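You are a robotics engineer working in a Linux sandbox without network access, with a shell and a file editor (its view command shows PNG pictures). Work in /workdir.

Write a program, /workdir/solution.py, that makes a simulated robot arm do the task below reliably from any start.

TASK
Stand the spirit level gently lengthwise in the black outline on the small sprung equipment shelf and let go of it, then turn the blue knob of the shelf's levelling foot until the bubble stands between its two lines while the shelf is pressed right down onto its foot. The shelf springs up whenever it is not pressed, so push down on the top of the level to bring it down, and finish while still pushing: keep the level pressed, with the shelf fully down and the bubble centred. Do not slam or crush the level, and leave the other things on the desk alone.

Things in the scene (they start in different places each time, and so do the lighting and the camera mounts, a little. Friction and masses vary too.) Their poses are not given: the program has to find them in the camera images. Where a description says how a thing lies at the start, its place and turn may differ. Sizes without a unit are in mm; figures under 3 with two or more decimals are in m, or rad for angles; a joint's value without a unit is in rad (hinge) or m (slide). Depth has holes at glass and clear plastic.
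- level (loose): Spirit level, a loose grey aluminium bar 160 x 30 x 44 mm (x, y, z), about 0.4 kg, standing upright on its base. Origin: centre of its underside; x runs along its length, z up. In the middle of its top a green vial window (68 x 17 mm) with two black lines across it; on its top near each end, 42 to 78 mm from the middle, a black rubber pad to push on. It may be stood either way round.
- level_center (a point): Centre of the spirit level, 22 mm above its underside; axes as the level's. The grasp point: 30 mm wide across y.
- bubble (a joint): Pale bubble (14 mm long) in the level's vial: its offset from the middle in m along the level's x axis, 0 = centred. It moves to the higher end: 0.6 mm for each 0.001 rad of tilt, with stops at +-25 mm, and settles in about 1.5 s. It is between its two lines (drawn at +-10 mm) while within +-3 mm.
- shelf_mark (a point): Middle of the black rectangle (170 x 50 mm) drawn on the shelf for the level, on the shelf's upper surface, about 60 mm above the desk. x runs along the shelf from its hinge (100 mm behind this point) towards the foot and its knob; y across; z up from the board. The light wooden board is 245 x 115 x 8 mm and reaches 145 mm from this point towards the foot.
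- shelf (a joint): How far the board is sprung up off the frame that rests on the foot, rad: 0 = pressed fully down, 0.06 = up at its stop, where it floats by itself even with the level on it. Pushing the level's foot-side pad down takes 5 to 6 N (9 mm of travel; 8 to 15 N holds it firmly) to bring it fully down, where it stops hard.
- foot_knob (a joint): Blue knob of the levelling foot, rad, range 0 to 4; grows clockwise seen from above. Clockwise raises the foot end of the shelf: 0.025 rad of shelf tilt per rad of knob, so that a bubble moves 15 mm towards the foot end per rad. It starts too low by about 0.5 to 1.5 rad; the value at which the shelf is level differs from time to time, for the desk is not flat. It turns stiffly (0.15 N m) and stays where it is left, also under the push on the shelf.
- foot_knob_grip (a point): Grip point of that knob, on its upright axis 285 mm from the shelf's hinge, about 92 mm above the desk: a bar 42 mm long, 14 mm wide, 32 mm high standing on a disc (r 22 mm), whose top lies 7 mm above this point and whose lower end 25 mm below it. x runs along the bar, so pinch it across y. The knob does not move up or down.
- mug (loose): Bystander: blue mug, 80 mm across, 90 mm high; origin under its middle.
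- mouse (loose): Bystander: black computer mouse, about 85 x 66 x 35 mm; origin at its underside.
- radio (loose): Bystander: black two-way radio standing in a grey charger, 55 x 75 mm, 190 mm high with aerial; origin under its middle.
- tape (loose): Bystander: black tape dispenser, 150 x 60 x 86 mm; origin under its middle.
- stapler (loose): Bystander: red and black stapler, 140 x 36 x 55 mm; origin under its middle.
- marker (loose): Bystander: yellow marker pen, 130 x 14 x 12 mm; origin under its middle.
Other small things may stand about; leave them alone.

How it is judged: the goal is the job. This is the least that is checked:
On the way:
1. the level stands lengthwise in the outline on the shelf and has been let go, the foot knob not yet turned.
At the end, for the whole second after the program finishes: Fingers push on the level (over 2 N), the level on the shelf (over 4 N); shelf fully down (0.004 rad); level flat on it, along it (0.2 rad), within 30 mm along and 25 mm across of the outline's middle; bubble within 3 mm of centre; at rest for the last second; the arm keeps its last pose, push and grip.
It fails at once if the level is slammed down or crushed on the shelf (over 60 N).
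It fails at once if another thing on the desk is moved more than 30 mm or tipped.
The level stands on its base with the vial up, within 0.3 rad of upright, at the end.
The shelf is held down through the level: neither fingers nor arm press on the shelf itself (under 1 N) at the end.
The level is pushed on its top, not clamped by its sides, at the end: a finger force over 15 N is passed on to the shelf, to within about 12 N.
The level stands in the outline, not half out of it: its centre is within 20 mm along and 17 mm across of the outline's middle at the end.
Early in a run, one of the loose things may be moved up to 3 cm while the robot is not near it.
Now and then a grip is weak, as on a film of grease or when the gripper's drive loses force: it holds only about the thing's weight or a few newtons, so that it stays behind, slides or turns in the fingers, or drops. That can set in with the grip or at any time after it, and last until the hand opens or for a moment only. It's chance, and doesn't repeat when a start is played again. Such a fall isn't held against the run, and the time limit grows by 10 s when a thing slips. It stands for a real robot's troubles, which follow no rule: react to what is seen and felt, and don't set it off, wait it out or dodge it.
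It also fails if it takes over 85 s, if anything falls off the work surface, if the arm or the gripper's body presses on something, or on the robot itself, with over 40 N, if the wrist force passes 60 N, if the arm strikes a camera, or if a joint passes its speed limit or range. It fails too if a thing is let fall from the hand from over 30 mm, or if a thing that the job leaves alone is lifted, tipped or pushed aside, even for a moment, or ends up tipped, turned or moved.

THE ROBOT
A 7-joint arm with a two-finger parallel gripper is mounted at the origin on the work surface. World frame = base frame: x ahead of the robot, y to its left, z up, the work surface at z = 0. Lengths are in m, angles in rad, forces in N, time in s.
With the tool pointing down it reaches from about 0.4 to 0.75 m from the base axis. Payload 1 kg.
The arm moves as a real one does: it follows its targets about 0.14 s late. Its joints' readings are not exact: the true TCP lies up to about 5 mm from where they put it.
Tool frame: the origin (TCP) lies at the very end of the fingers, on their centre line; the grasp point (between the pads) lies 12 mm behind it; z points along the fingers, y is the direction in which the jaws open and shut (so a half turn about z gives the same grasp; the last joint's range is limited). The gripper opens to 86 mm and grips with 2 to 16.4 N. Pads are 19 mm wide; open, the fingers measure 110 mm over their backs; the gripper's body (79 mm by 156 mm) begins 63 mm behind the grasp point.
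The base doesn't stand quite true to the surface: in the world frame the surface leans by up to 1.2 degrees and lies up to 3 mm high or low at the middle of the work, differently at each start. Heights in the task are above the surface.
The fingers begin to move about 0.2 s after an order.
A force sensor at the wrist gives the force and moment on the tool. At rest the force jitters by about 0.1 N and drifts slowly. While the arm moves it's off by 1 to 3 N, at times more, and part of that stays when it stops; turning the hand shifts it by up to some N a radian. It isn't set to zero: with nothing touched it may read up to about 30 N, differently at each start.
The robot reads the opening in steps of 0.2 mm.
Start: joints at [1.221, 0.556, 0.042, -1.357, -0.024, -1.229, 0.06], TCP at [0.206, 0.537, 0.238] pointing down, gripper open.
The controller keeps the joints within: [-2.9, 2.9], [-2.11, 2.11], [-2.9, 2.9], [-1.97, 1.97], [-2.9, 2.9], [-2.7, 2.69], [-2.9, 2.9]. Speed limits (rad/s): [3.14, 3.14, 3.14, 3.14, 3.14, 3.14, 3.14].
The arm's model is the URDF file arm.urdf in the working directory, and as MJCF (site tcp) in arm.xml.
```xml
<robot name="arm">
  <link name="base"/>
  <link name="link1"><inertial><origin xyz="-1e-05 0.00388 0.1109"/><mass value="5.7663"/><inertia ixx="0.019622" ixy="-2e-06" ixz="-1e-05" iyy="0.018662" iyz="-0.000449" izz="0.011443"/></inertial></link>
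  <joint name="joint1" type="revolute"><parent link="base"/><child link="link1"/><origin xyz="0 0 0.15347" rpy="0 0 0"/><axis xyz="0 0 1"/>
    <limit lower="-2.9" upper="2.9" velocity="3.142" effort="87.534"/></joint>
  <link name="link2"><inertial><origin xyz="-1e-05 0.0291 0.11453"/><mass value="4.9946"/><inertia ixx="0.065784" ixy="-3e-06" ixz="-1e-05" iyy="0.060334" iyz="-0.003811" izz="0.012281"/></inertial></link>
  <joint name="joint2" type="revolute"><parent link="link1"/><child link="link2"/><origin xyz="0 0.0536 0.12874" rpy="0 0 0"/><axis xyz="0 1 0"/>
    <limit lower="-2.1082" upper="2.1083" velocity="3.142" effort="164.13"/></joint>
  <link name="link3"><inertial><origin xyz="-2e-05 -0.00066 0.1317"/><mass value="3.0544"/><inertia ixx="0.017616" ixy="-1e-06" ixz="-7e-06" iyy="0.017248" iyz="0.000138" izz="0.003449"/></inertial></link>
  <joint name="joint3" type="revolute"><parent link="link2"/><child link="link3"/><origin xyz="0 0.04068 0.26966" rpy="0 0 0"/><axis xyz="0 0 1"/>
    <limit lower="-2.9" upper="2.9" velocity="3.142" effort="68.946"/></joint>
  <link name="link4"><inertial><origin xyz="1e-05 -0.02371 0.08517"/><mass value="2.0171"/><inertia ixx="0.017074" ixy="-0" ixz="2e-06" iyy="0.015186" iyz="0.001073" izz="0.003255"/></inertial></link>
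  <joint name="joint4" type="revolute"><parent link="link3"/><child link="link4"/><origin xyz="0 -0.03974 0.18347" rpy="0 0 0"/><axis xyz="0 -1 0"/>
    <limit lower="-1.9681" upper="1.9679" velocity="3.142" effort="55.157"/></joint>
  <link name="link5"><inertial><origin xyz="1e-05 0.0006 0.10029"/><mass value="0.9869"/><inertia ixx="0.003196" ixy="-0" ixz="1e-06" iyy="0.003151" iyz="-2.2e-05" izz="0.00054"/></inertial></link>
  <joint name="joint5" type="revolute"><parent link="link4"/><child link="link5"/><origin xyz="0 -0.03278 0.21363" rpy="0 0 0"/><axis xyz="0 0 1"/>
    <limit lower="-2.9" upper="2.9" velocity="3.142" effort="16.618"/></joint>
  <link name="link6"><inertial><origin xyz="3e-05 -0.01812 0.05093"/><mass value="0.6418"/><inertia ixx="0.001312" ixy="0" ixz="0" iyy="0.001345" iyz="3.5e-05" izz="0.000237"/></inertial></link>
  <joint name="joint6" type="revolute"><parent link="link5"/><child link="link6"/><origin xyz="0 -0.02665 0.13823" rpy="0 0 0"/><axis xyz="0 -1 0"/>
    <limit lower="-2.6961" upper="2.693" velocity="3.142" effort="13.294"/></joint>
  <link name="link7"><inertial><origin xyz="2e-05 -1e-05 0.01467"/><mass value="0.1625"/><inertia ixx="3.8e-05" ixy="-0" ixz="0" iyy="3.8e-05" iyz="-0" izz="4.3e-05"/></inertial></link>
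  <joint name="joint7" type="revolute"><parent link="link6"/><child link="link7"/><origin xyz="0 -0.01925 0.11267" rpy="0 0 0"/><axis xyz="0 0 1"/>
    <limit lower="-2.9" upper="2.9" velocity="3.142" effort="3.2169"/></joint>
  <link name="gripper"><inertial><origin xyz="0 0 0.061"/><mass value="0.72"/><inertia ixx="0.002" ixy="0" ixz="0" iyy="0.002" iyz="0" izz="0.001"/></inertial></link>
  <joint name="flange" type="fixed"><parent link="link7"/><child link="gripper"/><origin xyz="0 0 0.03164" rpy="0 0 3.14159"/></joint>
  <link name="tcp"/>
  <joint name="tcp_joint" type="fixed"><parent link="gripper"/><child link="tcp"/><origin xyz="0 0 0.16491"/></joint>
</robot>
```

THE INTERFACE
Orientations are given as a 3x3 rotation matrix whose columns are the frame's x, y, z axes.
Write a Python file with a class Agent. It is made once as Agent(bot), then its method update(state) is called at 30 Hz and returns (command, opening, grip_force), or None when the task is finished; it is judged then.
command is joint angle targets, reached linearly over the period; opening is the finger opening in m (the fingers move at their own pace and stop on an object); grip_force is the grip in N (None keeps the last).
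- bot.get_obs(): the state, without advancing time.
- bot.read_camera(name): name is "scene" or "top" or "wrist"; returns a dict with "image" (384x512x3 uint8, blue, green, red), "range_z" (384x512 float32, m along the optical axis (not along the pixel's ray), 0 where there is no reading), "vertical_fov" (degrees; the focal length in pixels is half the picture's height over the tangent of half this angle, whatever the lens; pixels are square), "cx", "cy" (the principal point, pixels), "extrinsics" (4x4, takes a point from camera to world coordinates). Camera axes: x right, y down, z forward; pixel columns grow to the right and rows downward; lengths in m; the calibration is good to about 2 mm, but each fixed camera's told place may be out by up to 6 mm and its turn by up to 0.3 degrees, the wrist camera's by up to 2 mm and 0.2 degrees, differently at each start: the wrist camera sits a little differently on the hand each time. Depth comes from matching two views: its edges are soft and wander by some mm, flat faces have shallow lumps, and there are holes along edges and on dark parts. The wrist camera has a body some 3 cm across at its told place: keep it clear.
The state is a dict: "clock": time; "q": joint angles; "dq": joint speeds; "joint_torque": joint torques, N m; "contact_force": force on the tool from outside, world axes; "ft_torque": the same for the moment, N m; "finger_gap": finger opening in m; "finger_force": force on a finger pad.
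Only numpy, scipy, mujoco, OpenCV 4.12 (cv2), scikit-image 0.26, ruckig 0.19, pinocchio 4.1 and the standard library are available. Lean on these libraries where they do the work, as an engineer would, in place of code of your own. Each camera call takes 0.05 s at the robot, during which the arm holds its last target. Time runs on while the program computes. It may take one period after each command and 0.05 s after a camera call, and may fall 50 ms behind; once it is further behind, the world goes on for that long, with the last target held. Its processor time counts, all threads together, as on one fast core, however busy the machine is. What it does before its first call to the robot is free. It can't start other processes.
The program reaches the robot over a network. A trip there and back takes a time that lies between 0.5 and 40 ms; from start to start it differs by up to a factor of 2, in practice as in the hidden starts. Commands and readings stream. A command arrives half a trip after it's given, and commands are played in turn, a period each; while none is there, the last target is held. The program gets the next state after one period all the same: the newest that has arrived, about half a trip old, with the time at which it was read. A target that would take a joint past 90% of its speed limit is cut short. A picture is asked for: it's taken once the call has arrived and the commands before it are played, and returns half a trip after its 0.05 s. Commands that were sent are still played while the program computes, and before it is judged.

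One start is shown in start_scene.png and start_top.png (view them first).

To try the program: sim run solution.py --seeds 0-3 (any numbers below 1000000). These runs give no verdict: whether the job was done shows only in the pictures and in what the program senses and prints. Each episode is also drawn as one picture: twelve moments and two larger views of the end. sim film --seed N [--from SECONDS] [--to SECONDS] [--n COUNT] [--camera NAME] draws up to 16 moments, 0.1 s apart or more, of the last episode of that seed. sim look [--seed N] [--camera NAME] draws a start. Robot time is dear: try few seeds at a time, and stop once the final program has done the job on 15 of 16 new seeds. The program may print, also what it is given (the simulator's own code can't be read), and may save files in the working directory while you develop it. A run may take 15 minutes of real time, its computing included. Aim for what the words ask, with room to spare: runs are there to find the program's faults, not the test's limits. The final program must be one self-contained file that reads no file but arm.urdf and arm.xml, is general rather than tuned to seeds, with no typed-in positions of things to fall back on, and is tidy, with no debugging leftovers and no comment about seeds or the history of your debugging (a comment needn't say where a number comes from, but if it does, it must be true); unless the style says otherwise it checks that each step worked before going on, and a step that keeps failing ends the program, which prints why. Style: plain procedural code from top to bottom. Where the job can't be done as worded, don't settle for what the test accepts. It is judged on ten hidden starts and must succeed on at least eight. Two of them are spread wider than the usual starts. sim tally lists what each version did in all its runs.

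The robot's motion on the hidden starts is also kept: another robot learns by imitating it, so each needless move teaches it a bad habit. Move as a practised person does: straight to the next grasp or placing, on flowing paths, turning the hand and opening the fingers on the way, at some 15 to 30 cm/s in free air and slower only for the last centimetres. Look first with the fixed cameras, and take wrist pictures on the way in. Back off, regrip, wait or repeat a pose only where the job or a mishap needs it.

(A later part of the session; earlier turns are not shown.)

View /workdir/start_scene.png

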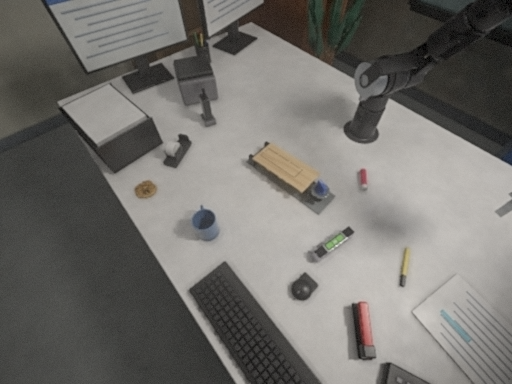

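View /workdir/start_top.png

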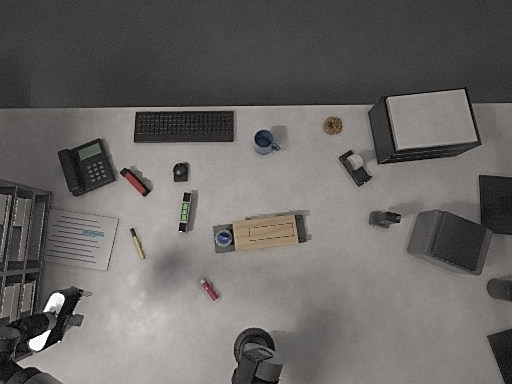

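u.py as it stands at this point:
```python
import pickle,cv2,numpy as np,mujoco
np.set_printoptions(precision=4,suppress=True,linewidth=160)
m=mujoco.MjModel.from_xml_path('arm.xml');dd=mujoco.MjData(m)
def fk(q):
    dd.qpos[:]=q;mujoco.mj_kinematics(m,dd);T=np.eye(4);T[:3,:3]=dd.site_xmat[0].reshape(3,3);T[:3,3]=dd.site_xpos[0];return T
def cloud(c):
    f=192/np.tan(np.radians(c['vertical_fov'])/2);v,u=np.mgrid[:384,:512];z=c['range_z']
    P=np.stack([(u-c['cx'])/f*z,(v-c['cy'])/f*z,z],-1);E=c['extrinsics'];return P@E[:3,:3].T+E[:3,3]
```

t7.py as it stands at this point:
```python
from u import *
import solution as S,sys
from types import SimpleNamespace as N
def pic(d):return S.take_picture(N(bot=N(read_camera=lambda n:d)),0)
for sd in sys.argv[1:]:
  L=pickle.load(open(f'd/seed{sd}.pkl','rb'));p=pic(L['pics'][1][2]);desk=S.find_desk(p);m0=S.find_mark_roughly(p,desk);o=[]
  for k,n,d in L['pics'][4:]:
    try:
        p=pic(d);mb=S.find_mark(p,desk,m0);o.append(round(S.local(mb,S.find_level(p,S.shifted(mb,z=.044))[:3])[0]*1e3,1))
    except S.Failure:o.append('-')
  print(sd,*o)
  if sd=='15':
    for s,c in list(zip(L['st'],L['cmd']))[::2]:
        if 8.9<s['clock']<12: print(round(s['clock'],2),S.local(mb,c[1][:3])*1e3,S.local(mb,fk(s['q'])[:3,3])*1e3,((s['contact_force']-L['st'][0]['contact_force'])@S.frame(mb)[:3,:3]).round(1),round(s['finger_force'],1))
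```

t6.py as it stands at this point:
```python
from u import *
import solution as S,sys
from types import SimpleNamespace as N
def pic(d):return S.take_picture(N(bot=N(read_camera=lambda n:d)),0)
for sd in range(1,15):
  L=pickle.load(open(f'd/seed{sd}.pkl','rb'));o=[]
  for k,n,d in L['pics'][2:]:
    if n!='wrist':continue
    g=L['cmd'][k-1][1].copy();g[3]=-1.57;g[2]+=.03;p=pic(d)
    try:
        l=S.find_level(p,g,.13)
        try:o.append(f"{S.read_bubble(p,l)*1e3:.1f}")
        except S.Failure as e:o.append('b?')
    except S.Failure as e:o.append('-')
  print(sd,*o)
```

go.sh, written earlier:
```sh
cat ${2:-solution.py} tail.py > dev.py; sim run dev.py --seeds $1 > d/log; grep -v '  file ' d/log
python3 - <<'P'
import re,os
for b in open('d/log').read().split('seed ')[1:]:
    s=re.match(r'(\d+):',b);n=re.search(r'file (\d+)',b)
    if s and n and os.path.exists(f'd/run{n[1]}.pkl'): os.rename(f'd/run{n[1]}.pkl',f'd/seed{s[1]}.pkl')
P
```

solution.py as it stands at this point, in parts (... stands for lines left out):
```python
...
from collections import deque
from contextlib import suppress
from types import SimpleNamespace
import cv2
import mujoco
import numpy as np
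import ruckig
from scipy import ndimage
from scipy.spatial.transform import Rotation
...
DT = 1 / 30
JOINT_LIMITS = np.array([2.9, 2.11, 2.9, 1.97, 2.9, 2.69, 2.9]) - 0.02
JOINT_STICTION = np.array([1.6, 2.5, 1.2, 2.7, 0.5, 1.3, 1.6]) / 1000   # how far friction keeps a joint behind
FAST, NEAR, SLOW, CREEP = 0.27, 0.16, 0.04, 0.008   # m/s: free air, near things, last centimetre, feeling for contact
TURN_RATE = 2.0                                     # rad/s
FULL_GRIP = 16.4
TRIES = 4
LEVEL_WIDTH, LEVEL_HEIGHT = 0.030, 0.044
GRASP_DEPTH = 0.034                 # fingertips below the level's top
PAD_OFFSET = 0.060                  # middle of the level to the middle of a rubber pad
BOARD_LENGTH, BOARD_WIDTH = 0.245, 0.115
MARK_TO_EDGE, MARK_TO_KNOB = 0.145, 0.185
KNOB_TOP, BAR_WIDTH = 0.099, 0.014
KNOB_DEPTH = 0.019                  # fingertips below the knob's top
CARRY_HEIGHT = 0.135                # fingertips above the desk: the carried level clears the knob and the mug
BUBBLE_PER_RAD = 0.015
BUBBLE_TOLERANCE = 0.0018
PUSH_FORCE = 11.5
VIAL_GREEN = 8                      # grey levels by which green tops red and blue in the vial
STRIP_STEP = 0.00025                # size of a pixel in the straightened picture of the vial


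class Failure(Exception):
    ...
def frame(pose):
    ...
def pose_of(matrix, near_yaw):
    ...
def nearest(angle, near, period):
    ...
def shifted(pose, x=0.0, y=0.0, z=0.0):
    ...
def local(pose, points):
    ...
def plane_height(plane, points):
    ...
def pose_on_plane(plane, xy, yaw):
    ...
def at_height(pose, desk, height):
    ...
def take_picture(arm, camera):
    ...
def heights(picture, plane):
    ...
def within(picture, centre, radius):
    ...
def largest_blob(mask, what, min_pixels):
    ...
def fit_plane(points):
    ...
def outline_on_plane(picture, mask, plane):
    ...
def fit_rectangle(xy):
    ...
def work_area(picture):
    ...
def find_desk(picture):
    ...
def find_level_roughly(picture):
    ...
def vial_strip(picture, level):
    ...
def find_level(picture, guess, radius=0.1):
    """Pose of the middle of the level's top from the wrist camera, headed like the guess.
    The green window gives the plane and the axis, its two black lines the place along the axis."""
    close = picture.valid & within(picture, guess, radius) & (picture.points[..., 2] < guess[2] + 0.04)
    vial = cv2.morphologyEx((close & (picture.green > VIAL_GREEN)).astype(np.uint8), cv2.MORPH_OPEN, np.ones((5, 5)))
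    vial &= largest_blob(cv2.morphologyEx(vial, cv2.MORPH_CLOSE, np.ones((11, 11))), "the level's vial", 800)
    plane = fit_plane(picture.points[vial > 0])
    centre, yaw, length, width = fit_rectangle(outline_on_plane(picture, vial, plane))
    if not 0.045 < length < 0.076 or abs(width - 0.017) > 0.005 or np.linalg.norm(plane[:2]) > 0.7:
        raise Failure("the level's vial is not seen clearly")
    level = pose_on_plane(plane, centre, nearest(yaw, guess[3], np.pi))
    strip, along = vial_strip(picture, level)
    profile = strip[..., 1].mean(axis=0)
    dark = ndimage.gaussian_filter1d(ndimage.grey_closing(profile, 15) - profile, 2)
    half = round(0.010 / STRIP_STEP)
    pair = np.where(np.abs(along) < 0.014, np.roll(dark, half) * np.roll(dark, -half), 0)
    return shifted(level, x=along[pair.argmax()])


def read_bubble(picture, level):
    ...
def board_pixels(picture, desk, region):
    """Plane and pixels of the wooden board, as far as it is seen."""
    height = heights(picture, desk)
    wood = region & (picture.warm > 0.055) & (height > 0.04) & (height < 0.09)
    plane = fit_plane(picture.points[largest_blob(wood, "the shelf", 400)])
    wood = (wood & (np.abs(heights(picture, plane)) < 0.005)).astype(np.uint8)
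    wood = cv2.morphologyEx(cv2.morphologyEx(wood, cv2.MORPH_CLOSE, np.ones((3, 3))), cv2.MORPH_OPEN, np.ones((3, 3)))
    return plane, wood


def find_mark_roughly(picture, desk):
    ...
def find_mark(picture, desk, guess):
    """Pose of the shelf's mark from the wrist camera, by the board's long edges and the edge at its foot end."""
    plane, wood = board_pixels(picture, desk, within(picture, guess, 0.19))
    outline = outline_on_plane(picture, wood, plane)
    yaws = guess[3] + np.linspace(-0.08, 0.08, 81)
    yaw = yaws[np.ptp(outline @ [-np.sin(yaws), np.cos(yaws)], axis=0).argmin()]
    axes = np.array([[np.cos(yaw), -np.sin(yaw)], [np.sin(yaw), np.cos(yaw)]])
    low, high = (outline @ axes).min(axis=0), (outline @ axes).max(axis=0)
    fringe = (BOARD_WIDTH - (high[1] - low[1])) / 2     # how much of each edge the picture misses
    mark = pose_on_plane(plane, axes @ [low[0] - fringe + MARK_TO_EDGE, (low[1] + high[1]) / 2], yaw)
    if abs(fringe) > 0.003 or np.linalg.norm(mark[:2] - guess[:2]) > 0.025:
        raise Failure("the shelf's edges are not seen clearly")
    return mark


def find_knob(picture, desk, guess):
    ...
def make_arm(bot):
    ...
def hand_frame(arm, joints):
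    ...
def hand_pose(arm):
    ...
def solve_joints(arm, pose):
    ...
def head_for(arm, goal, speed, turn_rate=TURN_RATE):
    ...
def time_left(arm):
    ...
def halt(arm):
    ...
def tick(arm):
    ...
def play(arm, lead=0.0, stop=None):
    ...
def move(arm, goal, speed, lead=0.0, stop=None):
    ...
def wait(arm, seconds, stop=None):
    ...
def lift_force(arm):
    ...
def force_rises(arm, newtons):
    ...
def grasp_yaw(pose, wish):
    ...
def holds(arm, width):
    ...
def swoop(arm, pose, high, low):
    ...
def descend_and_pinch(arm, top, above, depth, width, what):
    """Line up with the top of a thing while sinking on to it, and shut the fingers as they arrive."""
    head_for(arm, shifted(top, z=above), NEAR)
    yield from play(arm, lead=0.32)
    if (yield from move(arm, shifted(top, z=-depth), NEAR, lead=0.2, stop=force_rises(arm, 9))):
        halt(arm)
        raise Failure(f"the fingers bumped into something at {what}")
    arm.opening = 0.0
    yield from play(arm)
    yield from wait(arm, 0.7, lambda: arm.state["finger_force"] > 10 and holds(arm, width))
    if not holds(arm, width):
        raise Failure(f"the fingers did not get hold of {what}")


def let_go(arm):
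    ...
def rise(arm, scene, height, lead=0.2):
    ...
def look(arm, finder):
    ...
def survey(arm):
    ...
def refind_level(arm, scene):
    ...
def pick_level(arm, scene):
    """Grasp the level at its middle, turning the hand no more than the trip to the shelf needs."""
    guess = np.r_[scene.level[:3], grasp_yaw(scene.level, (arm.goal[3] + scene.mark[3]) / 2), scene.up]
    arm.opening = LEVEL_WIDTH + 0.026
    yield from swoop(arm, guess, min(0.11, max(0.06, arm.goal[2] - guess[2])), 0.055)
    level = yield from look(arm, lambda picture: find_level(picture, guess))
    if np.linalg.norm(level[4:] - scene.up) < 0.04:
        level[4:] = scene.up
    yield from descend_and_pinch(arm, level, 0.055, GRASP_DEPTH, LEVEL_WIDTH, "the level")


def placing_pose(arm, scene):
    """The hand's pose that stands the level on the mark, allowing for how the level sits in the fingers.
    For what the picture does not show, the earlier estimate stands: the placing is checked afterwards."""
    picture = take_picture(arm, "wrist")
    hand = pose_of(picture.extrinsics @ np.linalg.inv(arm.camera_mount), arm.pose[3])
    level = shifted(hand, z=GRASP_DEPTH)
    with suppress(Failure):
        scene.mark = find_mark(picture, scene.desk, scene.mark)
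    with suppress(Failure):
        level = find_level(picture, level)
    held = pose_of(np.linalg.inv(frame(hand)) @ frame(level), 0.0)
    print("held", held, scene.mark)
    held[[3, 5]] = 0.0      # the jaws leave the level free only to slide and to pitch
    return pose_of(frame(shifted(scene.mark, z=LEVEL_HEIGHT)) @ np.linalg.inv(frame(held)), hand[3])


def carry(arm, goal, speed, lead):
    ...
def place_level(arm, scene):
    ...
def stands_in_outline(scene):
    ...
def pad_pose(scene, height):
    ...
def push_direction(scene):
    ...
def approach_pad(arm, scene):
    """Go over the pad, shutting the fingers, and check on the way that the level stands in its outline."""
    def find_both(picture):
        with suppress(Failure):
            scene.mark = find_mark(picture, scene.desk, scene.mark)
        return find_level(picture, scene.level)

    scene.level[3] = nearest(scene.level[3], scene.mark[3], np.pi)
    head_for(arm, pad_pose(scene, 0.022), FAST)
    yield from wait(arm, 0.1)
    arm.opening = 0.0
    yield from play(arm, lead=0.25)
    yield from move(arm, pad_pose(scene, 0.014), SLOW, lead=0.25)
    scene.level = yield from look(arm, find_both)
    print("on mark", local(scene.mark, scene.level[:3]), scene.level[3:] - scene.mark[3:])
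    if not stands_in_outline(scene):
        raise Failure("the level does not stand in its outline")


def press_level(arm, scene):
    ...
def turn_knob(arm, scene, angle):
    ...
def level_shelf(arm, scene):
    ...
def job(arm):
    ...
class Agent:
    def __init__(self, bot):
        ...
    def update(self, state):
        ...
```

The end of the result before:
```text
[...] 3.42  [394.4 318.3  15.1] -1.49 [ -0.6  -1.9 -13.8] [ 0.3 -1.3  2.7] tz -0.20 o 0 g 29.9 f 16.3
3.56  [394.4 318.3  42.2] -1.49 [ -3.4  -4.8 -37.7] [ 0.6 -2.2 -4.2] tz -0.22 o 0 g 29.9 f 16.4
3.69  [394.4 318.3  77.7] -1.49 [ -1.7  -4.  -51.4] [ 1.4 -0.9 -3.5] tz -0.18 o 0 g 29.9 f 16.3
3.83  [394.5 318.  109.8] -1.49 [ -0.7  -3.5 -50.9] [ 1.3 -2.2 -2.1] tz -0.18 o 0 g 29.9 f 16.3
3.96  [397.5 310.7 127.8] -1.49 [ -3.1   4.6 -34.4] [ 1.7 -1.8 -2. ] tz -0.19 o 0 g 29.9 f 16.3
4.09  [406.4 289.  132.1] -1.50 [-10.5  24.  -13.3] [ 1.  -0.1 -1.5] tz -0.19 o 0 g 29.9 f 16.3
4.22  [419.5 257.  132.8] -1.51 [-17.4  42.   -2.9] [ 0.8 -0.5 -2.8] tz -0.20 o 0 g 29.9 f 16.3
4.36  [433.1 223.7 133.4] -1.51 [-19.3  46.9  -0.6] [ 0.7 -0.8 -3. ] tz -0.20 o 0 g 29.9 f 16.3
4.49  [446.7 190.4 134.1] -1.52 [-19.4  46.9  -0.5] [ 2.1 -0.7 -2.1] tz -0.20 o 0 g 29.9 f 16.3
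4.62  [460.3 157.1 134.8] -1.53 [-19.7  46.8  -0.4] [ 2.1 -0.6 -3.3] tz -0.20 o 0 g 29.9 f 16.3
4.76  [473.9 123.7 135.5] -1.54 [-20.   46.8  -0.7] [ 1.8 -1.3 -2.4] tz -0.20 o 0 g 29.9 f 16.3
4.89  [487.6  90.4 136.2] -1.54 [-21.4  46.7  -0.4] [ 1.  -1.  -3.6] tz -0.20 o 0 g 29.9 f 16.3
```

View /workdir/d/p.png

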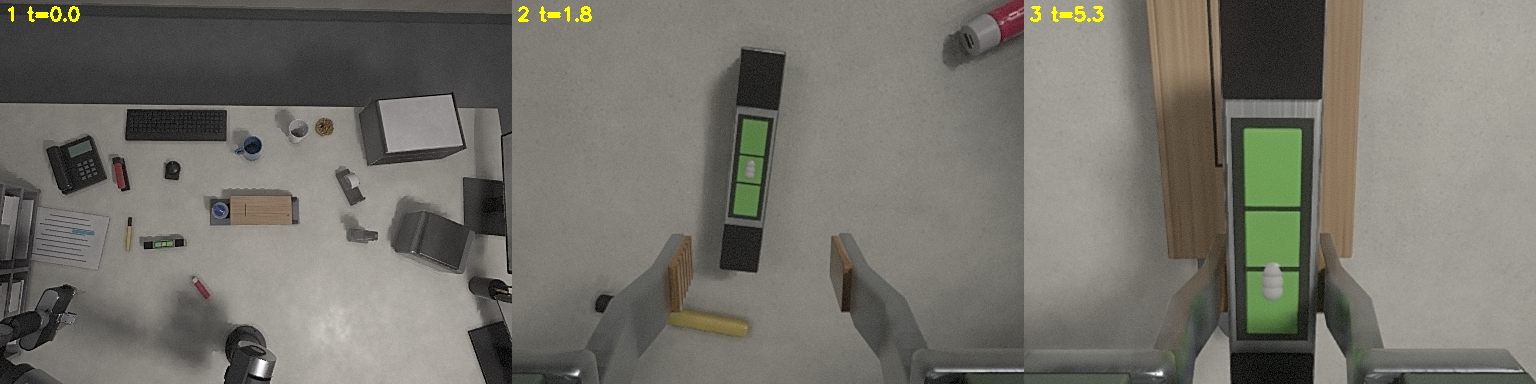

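```bash
cd /workdir; cat > t8.py <<'E'
from u import *
import solution as S,sys
from types import SimpleNamespace as N
def pic(d):return S.take_picture(N(bot=N(read_camera=lambda n:d)),0)
L=pickle.load(open(f'd/seed20.pkl','rb'));g=S.find_level_roughly(pic(L['pics'][1][2]));print(g,S.find_level(pic(L['pics'][2][2]),g))
for s in L['st'][80:170:5]:print(round(s['clock'],2),s['ft_torque']-L['st'][80]['ft_torque'],s['finger_gap'])
ims=[]
for sd,i in((13,5),(19,5),(15,8)):
  L=pickle.load(open(f'd/seed{sd}.pkl','rb'));p=pic(L['pics'][1][2]);desk=S.find_desk(p);m0=S.find_mark_roughly(p,desk)
  p=pic(L['pics'][i][2]);pl,w=S.board_pixels(p,desk,S.within(p,m0,.19));im=p.image.copy();im[w>0,1]=255;ims.append(im)
cv2.imwrite('d/p.png',np.hstack(ims))
E
python3 t8.py; sim film --seed 20 --from 1.5 --to 4.5 --n 16 --camera wrist
```

View /workdir/d/p.png

```text
[ 0.3935  0.3156  0.0394  1.6464 -0.0093  0.0165] [ 0.3941  0.3188  0.0365  1.6486 -0.0044  0.0168]
2.89 [0. 0. 0.] 0.056032
3.06 [0.0014 0.02   0.001 ] 0.053972
3.23 [-0.0135  0.0413 -0.0024] 0.029869999999999997
3.39 [ 0.0288  0.2088 -0.0021] 0.029869999999999997
3.56 [ 0.0297  0.0846 -0.0272] 0.029869999999999997
3.73 [ 0.1432 -0.0367  0.0129] 0.029869999999999997
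3.89 [0.0633 0.0045 0.0018] 0.029869999999999997
4.06 [ 0.153   0.028  -0.0031] 0.029869999999999997
4.22 [ 0.1743  0.1042 -0.0102] 0.029869999999999997
4.39 [ 0.0598  0.0627 -0.006 ] 0.029869999999999997
4.56 [ 0.0645  0.0119 -0.0035] 0.029869999999999997
4.72 [ 0.086  -0.0558 -0.0152] 0.029869999999999997
4.89 [ 0.0963  0.0023 -0.0127] 0.029869999999999997
5.06 [-0.0019  0.0205 -0.0346] 0.029869999999999997
5.22 [ 0.066  -0.0041 -0.0343] 0.029869999999999997
5.47 [-0.1719 -0.0832 -0.0399] 0.029869999999999997
5.64 [ 0.2401 -0.105  -0.0223] 0.029869999999999997
5.81 [ 0.0036 -0.1021 -0.0364] 0.029869999999999997
picture: /workdir/pics/part_0_20.png
```

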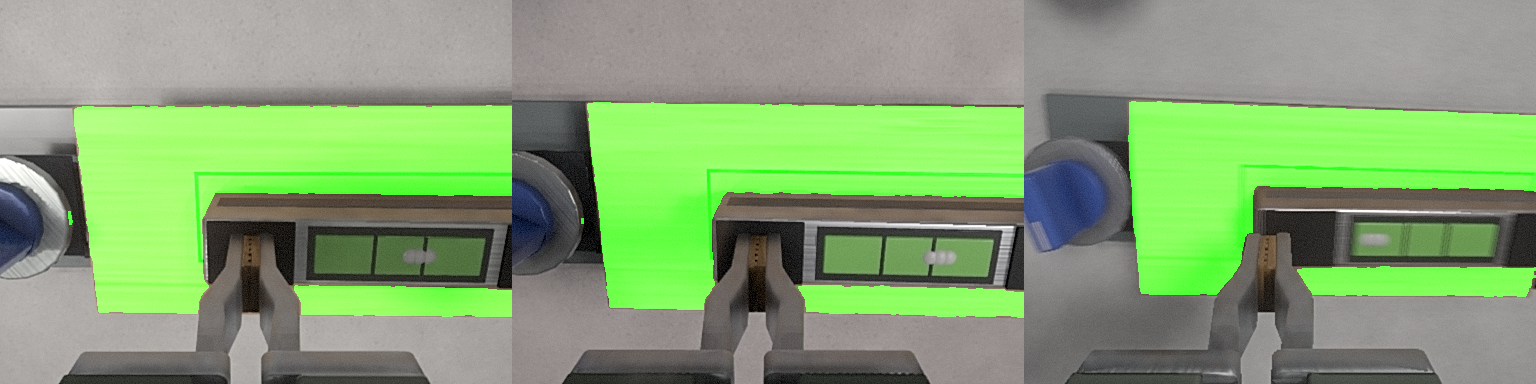

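View /workdir/pics/part_0_20.png

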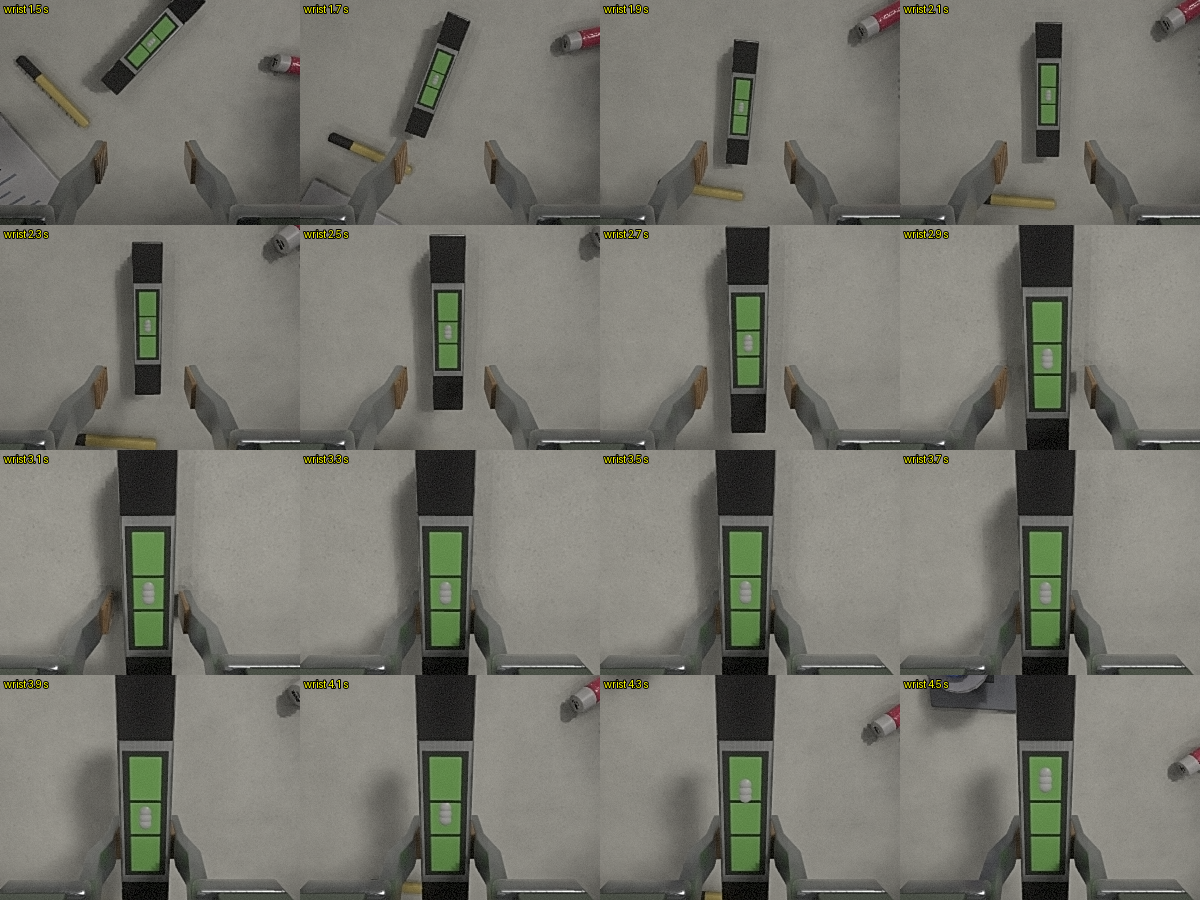

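```bash
cd /workdir; python3 - <<'E'
s=open('solution.py').read()
def rep(a,b):
    global s
    assert s.count(a)==1,a
    s=s.replace(a,b)
rep("    yield from swoop(arm, guess, min(0.11, max(0.06, arm.goal[2] - guess[2])), 0.055)\n","    yield from swoop(arm, shifted(guess, x=-0.005), 0.065, 0.025)\n")
rep("descend_and_pinch(arm, level, 0.055,","descend_and_pinch(arm, level, 0.025,")
rep('''        halt(arm)
        raise Failure(f"the fingers bumped''','''        halt(arm)
        head_for(arm, shifted(top, z=above), NEAR)
        raise Failure(f"the fingers bumped''')
rep("ndimage.grey_closing(profile, 15) - profile, 2)","ndimage.grey_closing(profile, 29) - profile, 4)")
rep('''    return plane, wood
''','''    _, labels, stats, _ = cv2.connectedComponentsWithStats(wood)
    solid = stats[:, cv2.CC_STAT_AREA] > 300        # not the specks of wood mirrored in metal parts
    return plane, (wood > 0) & solid[labels]
''')
rep('''    outline = outline_on_plane(picture, wood, plane)
    yaws''','''    outline = outline_on_plane(picture, wood, plane)
    yaws''')
rep("    return plane, (wood > 0) & solid[labels]\n",'''    if not solid[1:].any():
        raise Failure("cannot see the shelf")
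    return plane, (wood > 0) & solid[labels]
''')
rep("    return pose_of(frame(shifted(scene.mark, z=LEVEL_HEIGHT)) @ np.linalg.inv(frame(held)), hand[3])","    top = shifted(scene.mark, x=-OVERRUN, z=LEVEL_HEIGHT)\n    return pose_of(frame(top) @ np.linalg.inv(frame(held)), hand[3])")
rep("BUBBLE_PER_RAD = ","OVERRUN = 0.0025                    # how far the arm runs on at the end of the carry\nBUBBLE_PER_RAD = ")
rep('''    yield from play(arm, lead=0.25)
    yield from move(arm, pad_pose(scene, 0.014), SLOW, lead=0.25)''','''    yield from play(arm, lead=0.2)
    yield from move(arm, pad_pose(scene, 0.014), SLOW, lead=0.2)''')
open('solution.py','w').write(s)
E
python3 t7.py 13 15 16 18 19; python3 t6.py | tail -8
cp tail.py tail0.py
cat >> tail.py <<'E'
_B = Agent
class Agent(_B):
    """weak-grip injection: mode chosen from the camera mount"""
    t0 = None; n = 0
    def update(s, st):
        r = super().update(st)
        if r is None: return r
        if s.t0 is None and st['finger_force'] > 10 and abs(st['finger_gap'] - WIDTH) < .002: s.t0 = st['clock']; print('inject', s.t0)
        if s.t0 and A < st['clock'] - s.t0 < B: return r[0], r[1], 2.0
        return r
E
cp tail.py tail1.py
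inj(){ (cat tail1.py; echo "WIDTH,A,B=$2") > tail.py; bash go.sh $1 | grep -v 'drawn\|printed'; cp tail0.py tail.py; }
inj 21-22 .03,0.9,4; inj 23-23 .014,0.4,1.6
```

```text
13 2.5 3.4 3.4 3.2 - 3.3 3.6 3.8 3.9
15 3.4 3.8 3.8 - 5.7 4.9 4.9 4.9
8.93 [-53.462   -0.7839  50.5752] [-52.0373   0.1201  60.2974] [ 0.7 -0.1  0. ] 0.0
8.99 [-54.3355  -0.7859  48.0536] [-51.5268  -0.9081  55.7361] [ 0.9 -0.   0.2] 0.0
9.06 [-55.2091  -0.7875  45.5341] [-52.0112  -1.4372  52.0077] [0.9 0.4 0.3] 0.0
9.12 [-56.0302  -0.7891  43.1662] [-53.3555  -1.7578  48.8656] [0.1 0.3 0.9] 0.7
9.19 [-56.4057  -0.7898  42.0835] [-53.98    -1.4194  47.2138] [ 0.8 -0.6  4.2] 1.7
9.26 [-56.4265  -0.7898  42.0236] [-54.8375  -1.3387  45.007 ] [ 0.7 -0.5  4.3] 2.0
9.32 [-56.5874  -0.7902  41.5595] [-55.8159  -1.505   42.478 ] [ 0.8 -0.2  4. ] 2.2
9.39 [-56.7487  -0.7905  41.0943] [-56.2326  -1.4643  41.3438] [ 0.3 -0.5  4.7] 2.4
9.46 [-56.8978  -0.7907  40.6644] [-56.3644  -1.3989  40.9815] [ 0.4 -0.8  5.4] 2.5
9.53 [-57.0357  -0.791   40.2666] [-56.5788  -1.4278  40.407 ] [ 0.2 -0.6  5.7] 2.6
9.59 [-57.172   -0.7913  39.8735] [-56.7884  -1.4447  39.8543] [ 0.1 -0.4  5.3] 2.6
9.66 [-57.3097  -0.7915  39.4764] [-56.92    -1.4129  39.4975] [ 0.2 -0.7  5.5] 2.7
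9.72 [-57.4418  -0.7918  39.0957] [-57.0289  -1.4069  39.1659] [ 0.3 -0.9  6.8] 3.4
9.79 [-57.5565  -0.792   38.7648] [-57.0328  -1.3043  39.1551] [ 0.5 -0.9  7.3] 3.5
9.86 [-57.6527  -0.7922  38.4873] [-57.042   -1.1859  39.1094] [ 0.4 -1.4  8.2] 3.9
9.93 [-57.7301  -0.7923  38.2641] [-57.0523  -1.1207  39.0637] [ 0.4 -1.4  8.9] 4.4
9.99 [-57.7912  -0.7924  38.0879] [-57.0632  -1.0613  39.027 ] [ 0.5 -1.7 10. ] 4.7
10.06 [-57.8366  -0.7925  37.9571] [-57.0718  -1.0042  38.9917] [ 0.4 -1.6 10.3] 5.0
10.12 [-57.8698  -0.7926  37.8613] [-57.08    -0.956   38.9698] [ 0.7 -2.2 10.7] 5.3
10.19 [-57.8945  -0.7926  37.79  ] [-57.0838  -0.92    38.9512] [ 0.8 -2.1 11.3] 5.5
10.26 [-57.9105  -0.7927  37.7439] [-57.0846  -0.8908  38.9375] [ 0.6 -1.9 11.7] 5.6
10.32 [-57.9105  -0.7927  37.7439] [-57.0867  -0.8719  38.9235] [ 0.6 -2.3 11.9] 5.7
10.39 [-57.9105  -0.7927  37.7439] [-57.0904  -0.8563  38.9198] [ 0.6 -2.4 12. ] 5.8
10.46 [-57.9105  -0.7927  37.7439] [-57.0914  -0.85    38.9178] [ 0.7 -2.2 11.9] 5.8
10.61 [-57.9105  -0.7927  37.7439] [-57.0898  -0.8451  38.9174] [ 0.6 -2.4 12.2] 5.8
10.68 [-57.9105  -0.7927  37.7439] [-57.0938  -0.8434  38.9184] [ 0.7 -2.3 11.9] 5.8
10.74 [-57.9105  -0.7927  37.7439] [-57.0911  -0.8439  38.9172] [ 0.8 -2.2 11.9] 5.8
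10.89 [-57.8086  -0.7925  38.0378] [-57.0908  -0.845   38.9159] [ 0.7 -2.2 12.1] 5.8
10.96 [-57.1265  -0.7912  40.0048] [-57.0894  -0.8459  38.9155] [ 0.7 -2.2 12. ] 5.8
11.03 [-55.8974  -0.7888  43.5493] [-57.0944  -0.8447  38.9152] [ 0.5 -2.3 11.9] 5.8
11.09 [-54.5869  -0.7863  47.3285] [-57.0883  -0.8597  38.9218] [ 0.7 -2.2 11.7] 5.7
11.16 [-53.2792  -0.7839  51.0997] [-57.073   -1.4136  39.0111] [ 0.6 -0.5  9.8] 4.7
11.22 [-52.1938  -0.7853  54.5495] [-56.8547  -2.0992  39.7273] [0.2 1.1 4.5] 2.3
11.29 [-51.8024  -0.809   57.9116] [-55.7033  -2.1534  42.7726] [0.6 1.4 3.8] 1.9
11.36 [-51.8241  -0.864   62.8547] [-54.0111  -2.4299  47.2246] [0.8 1.  2.4] 1.4
11.43 [-51.8819  -0.9321  68.8898] [-52.5073  -3.1099  51.317 ] [0.2 0.3 0.2] 0.0
11.49 [-51.9627  -0.9924  74.2221] [-51.732   -3.4309  55.4855] [ 0.6  0.3 -0.5] 0.0
11.56 [-52.7631  -1.0252  77.0881] [-51.297   -2.3513  62.0586] [-0.1  0.2  0.4] 0.0
11.62 [-55.6712  -1.0332  77.6502] [-51.0498  -0.9452  69.4103] [0.4 0.5 0.7] 0.0
11.69 [-61.568   -1.0359  77.5801] [-51.2675  -0.0156  75.3834] [0.7 0.4 0.8] 0.0
11.76 [-70.5224  -1.0399  77.4664] [-51.8116   0.4956  78.6382] [0.7 0.5 1.2] 0.0
11.82 [-82.5046  -1.0453  77.3142] [-53.4213   0.3438  78.9359] [1.2 0.4 0.4] 0.0
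11.89 [-96.8013  -1.0517  77.1327] [-58.9442  -0.4364  79.2676] [ 1.8 -0.1 -0.2] 0.0
11.96 [-112.0261   -1.0585   76.9394] [-68.351    0.4747  81.3819] [ 1.  -0.6  0.6] 0.0
16 2.0 2.1 2.1 - 2.1 2.4 2.5
18 3.2 4.9 4.7 4.6 - 5.6 6.1 6.2 6.0
19 2.1 2.7 2.6 2.7 - 4.1 3.7 3.7 3.7
7 0.1 -19.0 -22.7 14.3 14.7 - -25.2 -0.5 -0.0 -0.4
8 -0.1 0.1 -0.1 -15.6 -18.6 16.6 18.6 18.6 - -24.9 -1.3 -0.1 0.0
9 -0.1 -6.8 -17.4 19.2 19.2 - -25.1 -0.1 0.2
10 0.2 -9.4 -25.2 10.4 12.2 12.1 - -25.3 -1.5 -0.2 0.1
11 0.4 -14.7 -24.9 11.8 12.2 12.0 - -25.0 -0.6 0.1 0.1
12 0.3 -15.8 -25.0 10.2 10.4 - -24.8 -0.5 -0.0 -0.1
13 -0.0 -15.7 -25.2 8.3 8.8 8.8 - -25.1 -0.9 0.2 0.3
14 0.3 -13.1 -21.7 15.4 15.5 - -25.0 -0.5 -0.2
seed 21: ran (20.0 s)
  peaks (forces smoothed over 0.04 s; joint_speed as a share of its limit): {'wrist_N': 11.99, 'joint_speed': 0.59}
    inject 3.2667
    held [ 0.0013  0.0003  0.0346 -0.0004  0.0145  0.0081] [ 0.5755 -0.142   0.0659 -1.8181  0.0167 -0.0245]
    on mark [-0.0002 -0.0005  0.0435] [-0.003   0.0011 -0.0024]
    press 4 [ 0.0105 10.8001  5.3993]
    bubble [0.0133 0.0137] [11.1589  5.5577 10.775 ]
    knob [ 0.0022  0.0036 -0.0064  0.0878  0.      0.    ]
    on mark [ 0.0001 -0.0009  0.0436] [-0.0027  0.0029 -0.0001]
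    press 4 [ 0.0105 10.7242  5.3991]
    bubble [-0.0003  0.0002  0.    ] [11.1882  5.5738 18.6167]
    Done: the shelf is held down, with the bubble +0.0 mm from the middle.
seed 22: ran (20.18 s)
  peaks (forces smoothed over 0.04 s; joint_speed as a share of its limit): {'wrist_N': 12.26, 'joint_speed': 0.59}
    inject 2.9333
    held [ 0.001  -0.      0.0349 -0.0018  0.0044  0.004 ] [ 0.578  -0.1452  0.0605 -1.4958  0.0182 -0.0206]
    on mark [ 0.0008 -0.      0.0435] [-0.0007  0.0067  0.0009]
    press 4 [ 0.0094 10.9936  5.4292]
    bubble [0.0162 0.0179 0.0181] [11.4093  5.6241 10.8667]
    knob [ 0.0012  0.0024 -0.0035 -0.0024  0.      0.    ]
    on mark [ 0.0011 -0.0001  0.0435] [-0.0015  0.0009 -0.0017]
    press 4 [ 0.0096 11.0517  5.904 ]
    bubble [-0.0006  0.0004  0.0003] [11.3993  6.0622 18.7833]
    Done: the shelf is held down, with the bubble +0.3 mm from the middle.
2 run
seed 23: ran (22.87 s)
  peaks (forces smoothed over 0.04 s; joint_speed as a share of its limit): {'wrist_N': 12.4, 'joint_speed': 0.59}
    held [-0.0012  0.0003  0.0348 -0.0004  0.0014  0.005 ] [ 0.6472 -0.0442  0.0676 -1.7655 -0.0076 -0.0222]
    on mark [-0.     -0.0004  0.0433] [-0.0006  0.0017 -0.0002]
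    press 4 [ 0.0125 10.6157  5.2856]
    bubble [0.0145 0.0146] [11.0689  5.441  11.0083]
    knob [0.0018 0.0027 0.0031 0.0368 0.     0.    ]
    inject 13.4417
    Mishap: the knob slipped in the fingers
    knob [0.0008 0.0001 0.0002 0.4079 0.     0.    ]
    on mark [ 0.0006 -0.0007  0.0433] [ 0.002   0.0079 -0.0043]
    press 4 [ 0.0127 10.6187  5.5919]
    bubble [0.     0.0001] [11.0432  5.7512 21.475 ]
    Done: the shelf is held down, with the bubble +0.1 mm from the middle.
1 run
```

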